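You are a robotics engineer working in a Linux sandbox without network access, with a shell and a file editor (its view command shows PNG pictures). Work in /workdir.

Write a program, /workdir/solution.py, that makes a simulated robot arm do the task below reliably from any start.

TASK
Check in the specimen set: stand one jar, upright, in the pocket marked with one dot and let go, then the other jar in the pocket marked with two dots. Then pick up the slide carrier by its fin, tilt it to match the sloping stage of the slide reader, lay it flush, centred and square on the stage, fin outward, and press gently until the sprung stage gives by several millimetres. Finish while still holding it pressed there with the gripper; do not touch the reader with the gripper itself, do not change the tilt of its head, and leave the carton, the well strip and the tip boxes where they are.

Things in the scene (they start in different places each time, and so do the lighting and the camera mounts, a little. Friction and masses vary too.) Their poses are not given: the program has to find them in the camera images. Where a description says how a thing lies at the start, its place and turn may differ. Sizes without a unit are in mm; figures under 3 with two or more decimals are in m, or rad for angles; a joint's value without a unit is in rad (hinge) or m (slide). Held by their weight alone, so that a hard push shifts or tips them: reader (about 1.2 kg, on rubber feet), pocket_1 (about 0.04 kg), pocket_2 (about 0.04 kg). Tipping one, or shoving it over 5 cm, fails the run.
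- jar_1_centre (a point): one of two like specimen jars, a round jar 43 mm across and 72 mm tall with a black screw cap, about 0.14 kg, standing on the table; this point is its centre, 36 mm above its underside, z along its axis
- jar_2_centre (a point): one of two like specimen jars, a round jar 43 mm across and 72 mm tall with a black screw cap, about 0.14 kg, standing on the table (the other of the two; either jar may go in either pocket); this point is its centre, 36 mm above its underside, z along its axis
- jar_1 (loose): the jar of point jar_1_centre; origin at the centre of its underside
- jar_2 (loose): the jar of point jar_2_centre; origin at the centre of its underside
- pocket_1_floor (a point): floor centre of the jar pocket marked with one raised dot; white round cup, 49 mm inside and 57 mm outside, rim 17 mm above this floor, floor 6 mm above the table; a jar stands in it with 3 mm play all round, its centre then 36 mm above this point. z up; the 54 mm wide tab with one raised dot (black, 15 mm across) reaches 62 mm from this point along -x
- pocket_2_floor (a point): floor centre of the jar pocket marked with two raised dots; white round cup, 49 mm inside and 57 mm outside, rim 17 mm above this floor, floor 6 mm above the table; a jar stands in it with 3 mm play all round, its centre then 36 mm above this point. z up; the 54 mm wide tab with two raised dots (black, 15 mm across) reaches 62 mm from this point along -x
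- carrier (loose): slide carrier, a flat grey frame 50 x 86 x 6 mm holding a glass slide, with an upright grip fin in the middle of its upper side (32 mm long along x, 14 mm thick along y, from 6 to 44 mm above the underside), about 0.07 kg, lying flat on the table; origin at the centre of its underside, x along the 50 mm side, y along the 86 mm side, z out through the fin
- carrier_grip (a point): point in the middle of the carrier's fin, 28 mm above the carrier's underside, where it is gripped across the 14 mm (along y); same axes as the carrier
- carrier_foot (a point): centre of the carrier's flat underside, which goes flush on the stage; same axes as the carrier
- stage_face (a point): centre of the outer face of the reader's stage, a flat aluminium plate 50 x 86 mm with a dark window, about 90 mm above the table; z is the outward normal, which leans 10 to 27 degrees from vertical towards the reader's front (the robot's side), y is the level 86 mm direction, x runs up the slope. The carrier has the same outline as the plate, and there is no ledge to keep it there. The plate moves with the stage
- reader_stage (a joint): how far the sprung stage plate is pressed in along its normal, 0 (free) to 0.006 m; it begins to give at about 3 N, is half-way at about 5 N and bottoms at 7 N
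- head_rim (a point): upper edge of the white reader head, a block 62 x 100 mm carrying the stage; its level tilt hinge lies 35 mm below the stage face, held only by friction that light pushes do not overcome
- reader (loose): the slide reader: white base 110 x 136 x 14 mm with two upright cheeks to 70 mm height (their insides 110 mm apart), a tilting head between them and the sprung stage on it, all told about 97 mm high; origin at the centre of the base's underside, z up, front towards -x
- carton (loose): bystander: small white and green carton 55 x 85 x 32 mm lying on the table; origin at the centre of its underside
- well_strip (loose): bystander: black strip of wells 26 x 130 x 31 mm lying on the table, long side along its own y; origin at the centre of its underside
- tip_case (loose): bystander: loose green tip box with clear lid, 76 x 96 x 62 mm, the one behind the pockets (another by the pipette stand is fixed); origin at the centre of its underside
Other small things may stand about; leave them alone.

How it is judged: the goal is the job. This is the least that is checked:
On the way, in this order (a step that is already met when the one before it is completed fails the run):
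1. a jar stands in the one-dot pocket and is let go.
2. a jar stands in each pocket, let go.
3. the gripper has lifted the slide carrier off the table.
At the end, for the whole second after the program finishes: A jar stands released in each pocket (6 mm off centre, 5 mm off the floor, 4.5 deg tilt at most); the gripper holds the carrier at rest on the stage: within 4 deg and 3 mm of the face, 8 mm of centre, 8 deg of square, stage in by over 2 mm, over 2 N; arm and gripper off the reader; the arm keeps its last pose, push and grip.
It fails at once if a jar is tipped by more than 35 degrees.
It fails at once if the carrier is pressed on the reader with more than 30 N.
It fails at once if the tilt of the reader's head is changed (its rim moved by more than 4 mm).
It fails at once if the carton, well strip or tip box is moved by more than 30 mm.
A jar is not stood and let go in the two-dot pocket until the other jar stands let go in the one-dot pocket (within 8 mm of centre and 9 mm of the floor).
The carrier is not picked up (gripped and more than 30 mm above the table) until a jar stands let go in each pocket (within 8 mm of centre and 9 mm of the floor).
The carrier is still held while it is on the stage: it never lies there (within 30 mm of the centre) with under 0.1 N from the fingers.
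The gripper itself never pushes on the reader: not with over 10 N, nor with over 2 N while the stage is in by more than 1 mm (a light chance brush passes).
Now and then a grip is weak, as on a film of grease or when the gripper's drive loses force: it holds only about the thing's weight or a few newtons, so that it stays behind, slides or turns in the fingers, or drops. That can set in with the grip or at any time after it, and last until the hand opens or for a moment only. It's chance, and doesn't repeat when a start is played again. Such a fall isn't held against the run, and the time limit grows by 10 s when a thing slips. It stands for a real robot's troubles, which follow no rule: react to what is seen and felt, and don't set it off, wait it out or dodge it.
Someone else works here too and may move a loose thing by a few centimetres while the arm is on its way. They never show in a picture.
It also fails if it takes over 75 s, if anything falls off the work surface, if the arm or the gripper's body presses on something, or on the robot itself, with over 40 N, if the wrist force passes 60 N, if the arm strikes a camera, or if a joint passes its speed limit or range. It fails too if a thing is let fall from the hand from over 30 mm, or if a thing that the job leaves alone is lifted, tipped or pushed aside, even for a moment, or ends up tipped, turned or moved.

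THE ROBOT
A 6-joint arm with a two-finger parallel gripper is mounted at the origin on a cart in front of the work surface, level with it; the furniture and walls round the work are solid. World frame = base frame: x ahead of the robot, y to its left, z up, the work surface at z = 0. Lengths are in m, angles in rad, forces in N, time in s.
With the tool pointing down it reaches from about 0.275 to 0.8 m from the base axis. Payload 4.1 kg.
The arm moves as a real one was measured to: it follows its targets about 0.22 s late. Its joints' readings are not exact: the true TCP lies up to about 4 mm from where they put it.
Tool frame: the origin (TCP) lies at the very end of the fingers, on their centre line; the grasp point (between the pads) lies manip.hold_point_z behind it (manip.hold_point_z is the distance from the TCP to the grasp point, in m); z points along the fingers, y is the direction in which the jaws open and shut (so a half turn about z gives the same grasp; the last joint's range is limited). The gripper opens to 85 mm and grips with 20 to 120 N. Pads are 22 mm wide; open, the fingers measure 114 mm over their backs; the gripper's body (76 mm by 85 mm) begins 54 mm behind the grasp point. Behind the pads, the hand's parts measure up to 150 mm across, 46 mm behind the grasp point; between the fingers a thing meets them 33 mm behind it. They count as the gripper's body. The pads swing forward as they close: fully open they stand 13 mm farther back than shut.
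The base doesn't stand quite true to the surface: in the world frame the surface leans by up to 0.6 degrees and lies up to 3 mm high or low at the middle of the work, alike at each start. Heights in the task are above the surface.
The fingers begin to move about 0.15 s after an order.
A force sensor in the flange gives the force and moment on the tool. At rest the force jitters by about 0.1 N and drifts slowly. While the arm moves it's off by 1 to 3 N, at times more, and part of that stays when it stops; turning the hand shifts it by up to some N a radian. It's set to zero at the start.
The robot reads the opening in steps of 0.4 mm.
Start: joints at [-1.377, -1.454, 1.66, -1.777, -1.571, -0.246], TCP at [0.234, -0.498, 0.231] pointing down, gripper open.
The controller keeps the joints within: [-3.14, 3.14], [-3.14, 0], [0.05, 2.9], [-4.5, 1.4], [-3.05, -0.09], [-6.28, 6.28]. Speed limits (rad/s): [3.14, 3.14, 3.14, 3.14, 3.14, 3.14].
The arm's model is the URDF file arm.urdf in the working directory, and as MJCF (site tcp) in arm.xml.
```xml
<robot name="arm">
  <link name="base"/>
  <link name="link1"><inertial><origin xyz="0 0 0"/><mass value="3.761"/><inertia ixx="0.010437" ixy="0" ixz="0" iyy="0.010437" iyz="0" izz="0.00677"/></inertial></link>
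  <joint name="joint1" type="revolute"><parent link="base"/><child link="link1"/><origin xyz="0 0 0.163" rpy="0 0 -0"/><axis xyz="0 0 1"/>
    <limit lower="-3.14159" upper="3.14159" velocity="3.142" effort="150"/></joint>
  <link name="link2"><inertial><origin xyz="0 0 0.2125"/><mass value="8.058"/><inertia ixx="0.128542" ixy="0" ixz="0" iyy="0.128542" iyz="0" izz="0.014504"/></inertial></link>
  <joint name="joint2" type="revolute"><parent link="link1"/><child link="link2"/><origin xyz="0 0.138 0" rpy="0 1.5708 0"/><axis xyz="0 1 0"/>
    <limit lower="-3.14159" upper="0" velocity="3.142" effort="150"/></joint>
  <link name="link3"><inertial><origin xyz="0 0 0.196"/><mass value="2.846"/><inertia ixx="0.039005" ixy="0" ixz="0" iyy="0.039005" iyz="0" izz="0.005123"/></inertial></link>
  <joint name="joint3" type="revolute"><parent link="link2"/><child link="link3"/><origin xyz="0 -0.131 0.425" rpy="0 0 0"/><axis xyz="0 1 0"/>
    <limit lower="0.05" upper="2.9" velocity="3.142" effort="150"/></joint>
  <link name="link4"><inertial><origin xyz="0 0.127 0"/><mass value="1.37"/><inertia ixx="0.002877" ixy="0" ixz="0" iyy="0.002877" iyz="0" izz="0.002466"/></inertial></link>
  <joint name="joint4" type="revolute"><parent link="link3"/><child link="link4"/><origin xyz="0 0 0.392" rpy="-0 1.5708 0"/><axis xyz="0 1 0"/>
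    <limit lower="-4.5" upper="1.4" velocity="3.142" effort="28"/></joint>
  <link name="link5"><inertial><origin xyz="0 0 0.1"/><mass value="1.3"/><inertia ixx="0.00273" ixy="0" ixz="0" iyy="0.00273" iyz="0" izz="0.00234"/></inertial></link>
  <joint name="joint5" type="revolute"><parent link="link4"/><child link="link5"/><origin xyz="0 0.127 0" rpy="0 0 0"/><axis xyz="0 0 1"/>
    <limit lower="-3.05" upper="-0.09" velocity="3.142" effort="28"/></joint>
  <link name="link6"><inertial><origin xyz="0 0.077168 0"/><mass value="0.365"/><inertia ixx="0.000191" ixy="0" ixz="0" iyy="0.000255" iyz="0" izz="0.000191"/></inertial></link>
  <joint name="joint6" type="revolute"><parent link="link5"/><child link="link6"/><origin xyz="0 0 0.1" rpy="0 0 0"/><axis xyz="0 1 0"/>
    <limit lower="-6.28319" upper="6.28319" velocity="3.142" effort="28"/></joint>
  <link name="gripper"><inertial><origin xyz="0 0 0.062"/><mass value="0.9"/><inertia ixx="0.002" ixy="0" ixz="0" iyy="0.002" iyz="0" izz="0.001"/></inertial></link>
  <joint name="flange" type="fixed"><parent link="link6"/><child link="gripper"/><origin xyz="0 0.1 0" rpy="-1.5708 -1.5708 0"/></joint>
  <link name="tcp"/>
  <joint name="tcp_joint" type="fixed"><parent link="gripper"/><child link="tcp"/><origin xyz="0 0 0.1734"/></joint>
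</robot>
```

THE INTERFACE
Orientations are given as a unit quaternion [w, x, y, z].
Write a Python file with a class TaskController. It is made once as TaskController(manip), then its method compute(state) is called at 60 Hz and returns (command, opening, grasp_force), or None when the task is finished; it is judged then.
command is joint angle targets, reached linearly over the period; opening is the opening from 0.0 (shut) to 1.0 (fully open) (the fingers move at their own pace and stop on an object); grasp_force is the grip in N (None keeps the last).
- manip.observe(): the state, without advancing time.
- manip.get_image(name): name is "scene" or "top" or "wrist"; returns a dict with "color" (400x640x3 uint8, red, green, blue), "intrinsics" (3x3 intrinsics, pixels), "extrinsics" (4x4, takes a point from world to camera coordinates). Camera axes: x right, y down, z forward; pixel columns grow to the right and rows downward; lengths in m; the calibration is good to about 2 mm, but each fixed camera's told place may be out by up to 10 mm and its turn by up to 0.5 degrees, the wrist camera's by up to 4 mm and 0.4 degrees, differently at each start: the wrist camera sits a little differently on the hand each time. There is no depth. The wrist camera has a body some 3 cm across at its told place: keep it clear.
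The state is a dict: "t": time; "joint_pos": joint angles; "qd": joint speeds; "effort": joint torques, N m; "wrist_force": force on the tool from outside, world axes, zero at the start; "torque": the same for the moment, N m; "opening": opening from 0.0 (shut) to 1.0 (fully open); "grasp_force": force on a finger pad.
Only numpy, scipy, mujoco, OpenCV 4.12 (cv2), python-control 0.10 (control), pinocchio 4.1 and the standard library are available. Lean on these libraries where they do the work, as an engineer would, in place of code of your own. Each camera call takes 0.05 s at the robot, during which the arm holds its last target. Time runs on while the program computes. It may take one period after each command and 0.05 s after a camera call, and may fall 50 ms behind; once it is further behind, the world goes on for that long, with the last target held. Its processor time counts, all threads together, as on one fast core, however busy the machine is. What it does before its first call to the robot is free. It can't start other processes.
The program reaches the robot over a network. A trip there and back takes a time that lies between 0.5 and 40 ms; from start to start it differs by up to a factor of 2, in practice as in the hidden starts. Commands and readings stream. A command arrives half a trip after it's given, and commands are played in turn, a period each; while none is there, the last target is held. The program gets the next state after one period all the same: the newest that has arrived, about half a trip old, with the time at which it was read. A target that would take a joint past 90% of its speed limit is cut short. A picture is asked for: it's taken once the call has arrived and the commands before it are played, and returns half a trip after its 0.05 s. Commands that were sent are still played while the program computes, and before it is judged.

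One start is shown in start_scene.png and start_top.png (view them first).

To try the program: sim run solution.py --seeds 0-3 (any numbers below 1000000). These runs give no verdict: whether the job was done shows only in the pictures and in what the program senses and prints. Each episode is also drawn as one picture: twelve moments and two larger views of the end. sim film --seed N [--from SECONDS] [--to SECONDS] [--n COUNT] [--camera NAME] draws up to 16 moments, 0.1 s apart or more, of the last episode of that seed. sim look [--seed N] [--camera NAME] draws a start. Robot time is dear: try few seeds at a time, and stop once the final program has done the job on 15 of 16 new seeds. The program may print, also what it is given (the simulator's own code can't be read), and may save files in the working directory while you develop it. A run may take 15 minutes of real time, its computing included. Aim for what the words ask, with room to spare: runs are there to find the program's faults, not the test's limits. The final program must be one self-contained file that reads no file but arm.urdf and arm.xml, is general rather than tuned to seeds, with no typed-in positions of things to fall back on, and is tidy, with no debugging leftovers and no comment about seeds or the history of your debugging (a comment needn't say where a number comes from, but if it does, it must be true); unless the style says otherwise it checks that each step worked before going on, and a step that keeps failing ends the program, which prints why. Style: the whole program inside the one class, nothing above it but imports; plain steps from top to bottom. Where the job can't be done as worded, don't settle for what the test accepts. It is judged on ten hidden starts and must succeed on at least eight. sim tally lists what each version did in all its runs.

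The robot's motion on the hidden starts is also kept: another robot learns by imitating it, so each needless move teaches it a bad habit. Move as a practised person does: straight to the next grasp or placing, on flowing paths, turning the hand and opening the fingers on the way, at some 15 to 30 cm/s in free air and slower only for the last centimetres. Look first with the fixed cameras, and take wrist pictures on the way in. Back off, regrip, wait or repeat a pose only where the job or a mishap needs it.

View /workdir/start_scene.png

View /workdir/start_top.png

```bash
cd /workdir; ls -la; cat arm.xml; sim --help; sim run --help; sim look --help; sim film --help; nproc; python -V
```

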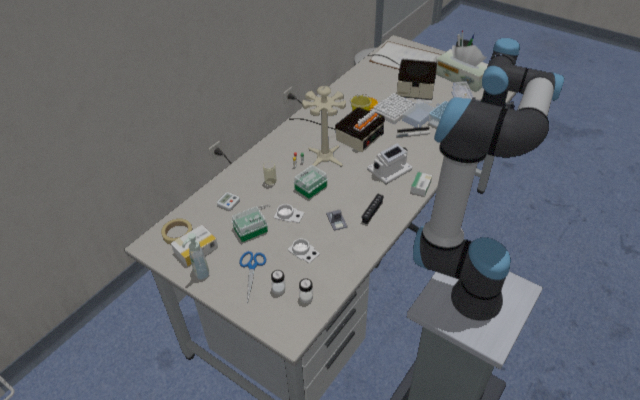

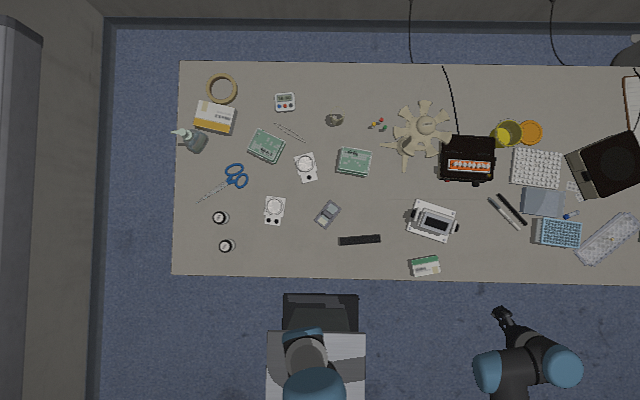

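```text
total 756
drwxr-xr-x  3 agent agent   4096 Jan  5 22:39 .
drwxr-xr-x 23 root  root    4096 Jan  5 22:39 ..
-rw-r--r--  1 agent agent   2853 Jan  1  1970 arm.urdf
-rw-r--r--  1 agent agent   1908 Jan  1  1970 arm.xml
drwxr-xr-x  2 agent agent   4096 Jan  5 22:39 pics
-rw-r--r--  1 agent agent 387874 Jan  1  1970 start_scene.png
-rw-r--r--  1 agent agent 363206 Jan  1  1970 start_top.png
<mujoco model="arm">
  <compiler angle="radian" eulerseq="XYZ"/>
  <worldbody>
    <body name="link1" pos="0 0 0.163" euler="0 0 -0">
      <joint name="joint1" axis="0 0 1" range="-3.14159 3.14159" armature="2.92"/>
      <inertial pos="0 0 0" mass="3.761" fullinertia="0.010437 0.010437 0.00677 0 0 0"/>
      <body name="link2" pos="0 0.138 0" euler="0 1.5708 0">
        <joint name="joint2" axis="0 1 0" range="-3.14159 0" armature="2.92"/>
        <inertial pos="0 0 0.2125" mass="8.058" fullinertia="0.128542 0.128542 0.014504 0 0 0"/>
        <body name="link3" pos="0 -0.131 0.425" euler="0 0 0">
          <joint name="joint3" axis="0 1 0" range="0.05 2.9" armature="2.59"/>
          <inertial pos="0 0 0.196" mass="2.846" fullinertia="0.039005 0.039005 0.005123 0 0 0"/>
          <body name="link4" pos="0 0 0.392" euler="-0 1.5708 0">
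            <joint name="joint4" axis="0 1 0" range="-4.5 1.4" armature="0.302"/>
            <inertial pos="0 0.127 0" mass="1.37" fullinertia="0.002877 0.002877 0.002466 0 0 0"/>
            <body name="link5" pos="0 0.127 0" euler="0 0 0">
              <joint name="joint5" axis="0 0 1" range="-3.05 -0.09" armature="0.297"/>
              <inertial pos="0 0 0.1" mass="1.3" fullinertia="0.00273 0.00273 0.00234 0 0 0"/>
              <body name="link6" pos="0 0 0.1" euler="0 0 0">
                <joint name="joint6" axis="0 1 0" range="-6.28319 6.28319" armature="0.292"/>
                <inertial pos="0 0.077168 0" mass="0.365" fullinertia="0.000191 0.000255 0.000191 0 0 0"/>
                <body name="gripper" pos="0 0.1 0" euler="-1.5708 -1.5708 0">
                  <inertial pos="0 0 0.062" mass="0.9" diaginertia="0.002 0.002 0.001"/>
                  <site name="tcp" pos="0 0 0.1734"/>
                </body>
              </body>
            </body>
          </body>
        </body>
      </body>
    </body>
  </worldbody>
</mujoco>usage: sim [-h] {run,look,film,tally} ...

positional arguments:
  {run,look,film,tally}

options:
  -h, --help            show this help message and exit
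usage: sim run [-h] [--seeds SEEDS] [--film] program

positional arguments:
  program

options:
  -h, --help     show this help message and exit
  --seeds SEEDS
  --film
usage: sim look [-h] [--seed SEED] [--camera CAMERA]

options:
  -h, --help       show this help message and exit
  --seed SEED
  --camera CAMERA
usage: sim film [-h] [--seed SEED] [--from START] [--to STOP] [--n N]
                [--camera CAMERA]

options:
  -h, --help       show this help message and exit
  --seed SEED
  --from START
  --to STOP
  --n N
  --camera CAMERA
4
Python 3.13.15
```

```bash
cd /workdir; ls pics; sim tally; sim look --seed 1; sim look --seed 1 --camera wrist; sim look --seed 2 --camera top; ls -la pics
mkdir -p data dev; cat > dev/probe0.py <<'E'
import numpy as np, pickle, time, os
class TaskController:
    def __init__(s, m):
        s.m=m
    def compute(s, st):
        d={n:s.m.get_image(n) for n in ('top','scene','wrist')}
        d['st']=st
        np.set_printoptions(precision=4,suppress=True)
        print(st, s.m.hold_point_z, [a for a in dir(s.m) if not a.startswith('_')])
        for n in ('top','scene','wrist'):
            print(n,d[n]['intrinsics'],np.linalg.inv(d[n]['extrinsics']))
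        f='data/start_%d.pkl'%time.time_ns()
        pickle.dump(d,open(f,'wb')); print(f, os.getcwd())
        return None
E
sim run dev/probe0.py --seeds 0-1; ls data
```

```text
no runs yet
picture: /workdir/pics/look_1.png
picture: /workdir/pics/look_2.png
picture: /workdir/pics/look_3.png
total 1120
drwxr-xr-x 2 agent agent   4096 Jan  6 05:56 .
drwxr-xr-x 3 agent agent   4096 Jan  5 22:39 ..
-rw-r--r-- 1 agent agent 390374 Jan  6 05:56 look_1.png
-rw-r--r-- 1 agent agent 369369 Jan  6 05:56 look_2.png
-rw-r--r-- 1 agent agent 369178 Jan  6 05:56 look_3.png
seed 0: ran (1.48 s)
  peaks (forces smoothed over 0.04 s; joint_speed as a share of its limit): {'wrist_N': 0.01, 'joint_speed': 0.0}
  printed:
    {'t': 0.0, 'joint_pos': array([-1.3771, -1.4535,  1.6601, -1.7773, -1.5708, -0.2462]), 'qd': array([ 0.0016, -0.0012, -0.0048, -0.0008, -0.0046,  0.0002]), 'effort': array([  0.0715, -27.8642, -22.6752,  -2.555 ,   0.0049,   0.0135]), 'wrist_force': array([0., 0., 0.]), 'torque': array([-0.0001, -0.0012,  0.0007]), 'grasp_force': 0.0, 'opening': 0.9990632318501171} 0.0187 ['PlanningError', 'get_image', 'hold_point_z', 'observe']
    top [[425.7062   0.     322.1508]
     [  0.     425.7062 202.5891]
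     [  0.       0.       1.    ]] [[-0.0002 -0.9986  0.0527  0.5216]
     [-1.      0.0003  0.0026 -0.0091]
     [-0.0026 -0.0527 -0.9986  1.399 ]
     [ 0.      0.      0.      1.    ]]
    scene [[546.1147   0.     324.5113]
     [  0.     546.1147 199.7845]
     [  0.       0.       1.    ]] [[-0.8253 -0.3916  0.4068 -0.1857]
     [-0.5644  0.5933 -0.5739  1.0006]
     [-0.0166 -0.7033 -0.7107  1.3594]
     [ 0.      0.      0.      1.    ]]
    wrist [[371.0401   0.     311.2359]
     [  0.     371.0401 200.0295]
     [  0.       0.       1.    ]] [[-0.9047 -0.4028 -0.1389  0.2512]
     [-0.4261  0.8564  0.2915 -0.581 ]
     [ 0.0015  0.3229 -0.9464  0.3741]
     [ 0.      0.      0.      1.    ]]
    data/start_1799215007087093305.pkl /workdir
seed 1: ran (1.52 s)
  peaks (forces smoothed over 0.04 s; joint_speed as a share of its limit): {'wrist_N': 0.01, 'joint_speed': 0.0}
  printed:
    {'t': 0.0, 'joint_pos': array([-1.3771, -1.4535,  1.66  , -1.7773, -1.5708, -0.2461]), 'qd': array([-0.0011,  0.0006, -0.0042,  0.0006,  0.0027,  0.0035]), 'effort': array([  0.0788, -27.9084, -22.6586,  -2.55  ,   0.0421,   0.0313]), 'wrist_force': array([0., 0., 0.]), 'torque': array([0.0134, 0.009 , 0.0051]), 'grasp_force': 0.0, 'opening': 0.9990632318501171} 0.0187 ['PlanningError', 'get_image', 'hold_point_z', 'observe']
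    top [[425.7062   0.     322.1508]
     [  0.     425.7062 202.5891]
     [  0.       0.       1.    ]] [[-0.0192 -0.9994  0.0285  0.5164]
     [-0.9998  0.0192 -0.0001 -0.0182]
     [-0.0004 -0.0285 -0.9996  1.3913]
     [ 0.      0.      0.      1.    ]]
    scene [[546.1147   0.     324.5113]
     [  0.     546.1147 199.7845]
     [  0.       0.       1.    ]] [[-0.8003 -0.4225  0.4255 -0.1678]
     [-0.5996  0.5687 -0.5631  1.0201]
     [-0.0041 -0.7057 -0.7085  1.3582]
     [ 0.      0.      0.      1.    ]]
    wrist [[371.0401   0.     311.2359]
     [  0.     371.0401 200.0295]
     [  0.       0.       1.    ]] [[-0.9047 -0.4028 -0.1389  0.2512]
     [-0.4261  0.8564  0.2915 -0.581 ]
     [ 0.0015  0.3229 -0.9464  0.3741]
     [ 0.      0.      0.      1.    ]]
    data/start_1799215006199834798.pkl /workdir
2 run
start_1799215006199834798.pkl
start_1799215007087093305.pkl
```

View /workdir/pics/look_2.png

```bash
cd /workdir; for s in 3 4 5 6 7 8; do sim look --seed $s --camera top; done; python -c "
import cv2,numpy as np
ims=[cv2.resize(cv2.imread('pics/look_%d.png'%i)[80:300,160:520],None,fx=2.5,fy=2.5,interpolation=cv2.INTER_CUBIC) for i in range(4,10)]
cv2.imwrite('dev/a.png',np.vstack([np.hstack(ims[i:i+2]) for i in (0,2,4)]))"
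```

View /workdir/dev/a.png

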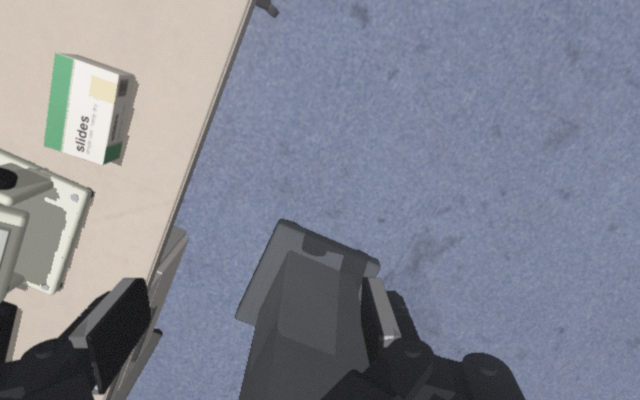

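```text
picture: /workdir/pics/look_4.png
picture: /workdir/pics/look_5.png
picture: /workdir/pics/look_6.png
picture: /workdir/pics/look_7.png
picture: /workdir/pics/look_8.png
picture: /workdir/pics/look_9.png
```

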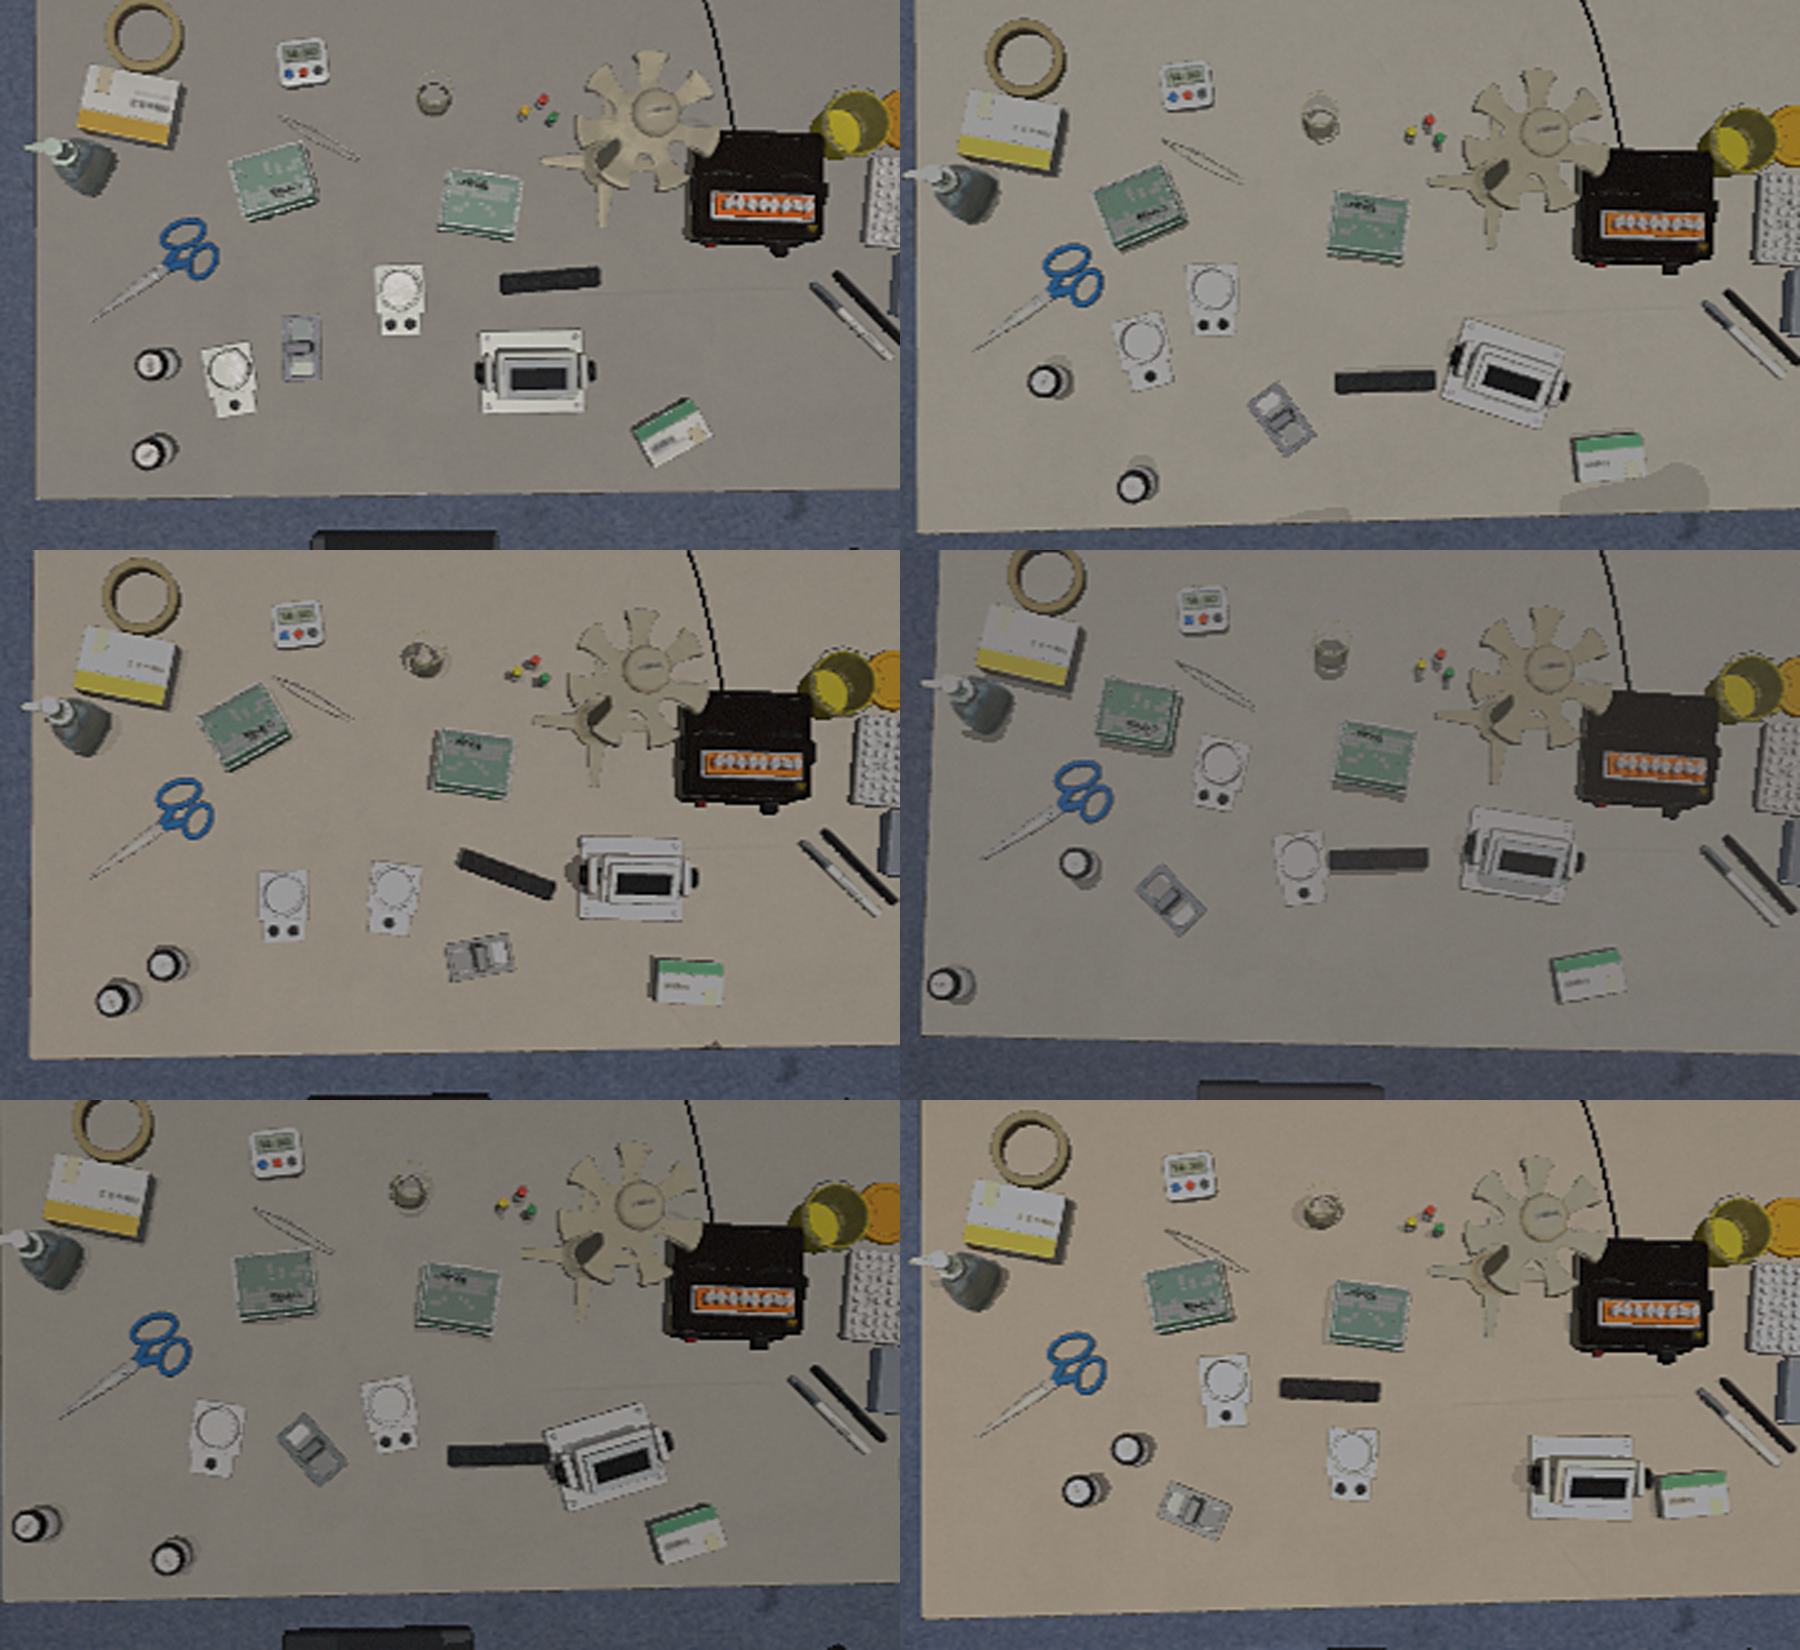

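```bash
cd /workdir; cat > dev/kin.py <<'E'
import mujoco,numpy as np
M=mujoco.MjModel.from_xml_path('/workdir/arm.xml');D=mujoco.MjData(M)
def fk(q):
    D.qpos[:]=q;mujoco.mj_kinematics(M,D);T=np.eye(4);T[:3,:3]=D.site_xmat[0].reshape(3,3);T[:3,3]=D.site_xpos[0];return T
np.set_printoptions(precision=4,suppress=True,linewidth=160)
E
cd dev; python -c "
from kin import *
import pickle,glob
for f in sorted(glob.glob('../data/start*')):
    d=pickle.load(open(f,'rb'));T=fk(d['st']['joint_pos']);print(T);print(np.linalg.inv(d['wrist']['extrinsics']@T))
"; cd ..; mkdir -p data/look; time (for s in $(seq 0 59); do p=$(sim look --seed $s --camera top | cut -d' ' -f2); mv $p data/look/top_$s.png; done); ls data/look | wc -l
```

```text
[[ 0.4257 -0.9048  0.      0.2342]
 [-0.9048 -0.4257  0.     -0.4976]
 [-0.     -0.     -1.      0.2313]
 [ 0.      0.      0.      1.    ]]
[[ 0.0004 -0.9464 -0.3229  0.0826]
 [ 1.     -0.0001  0.0015  0.0201]
 [-0.0015 -0.3229  0.9464 -0.1428]
 [ 0.      0.      0.      1.    ]]
[[ 0.4258 -0.9048 -0.      0.2341]
 [-0.9048 -0.4258  0.     -0.4976]
 [-0.0001 -0.     -1.      0.2313]
 [ 0.      0.      0.      1.    ]]
[[ 0.0003 -0.9465 -0.3228  0.0826]
 [ 1.     -0.0002  0.0015  0.0201]
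 [-0.0015 -0.3228  0.9465 -0.1428]
 [ 0.      0.      0.      1.    ]]
60

real	2m2.792s
user	0m1.532s
sys	0m0.442s
```

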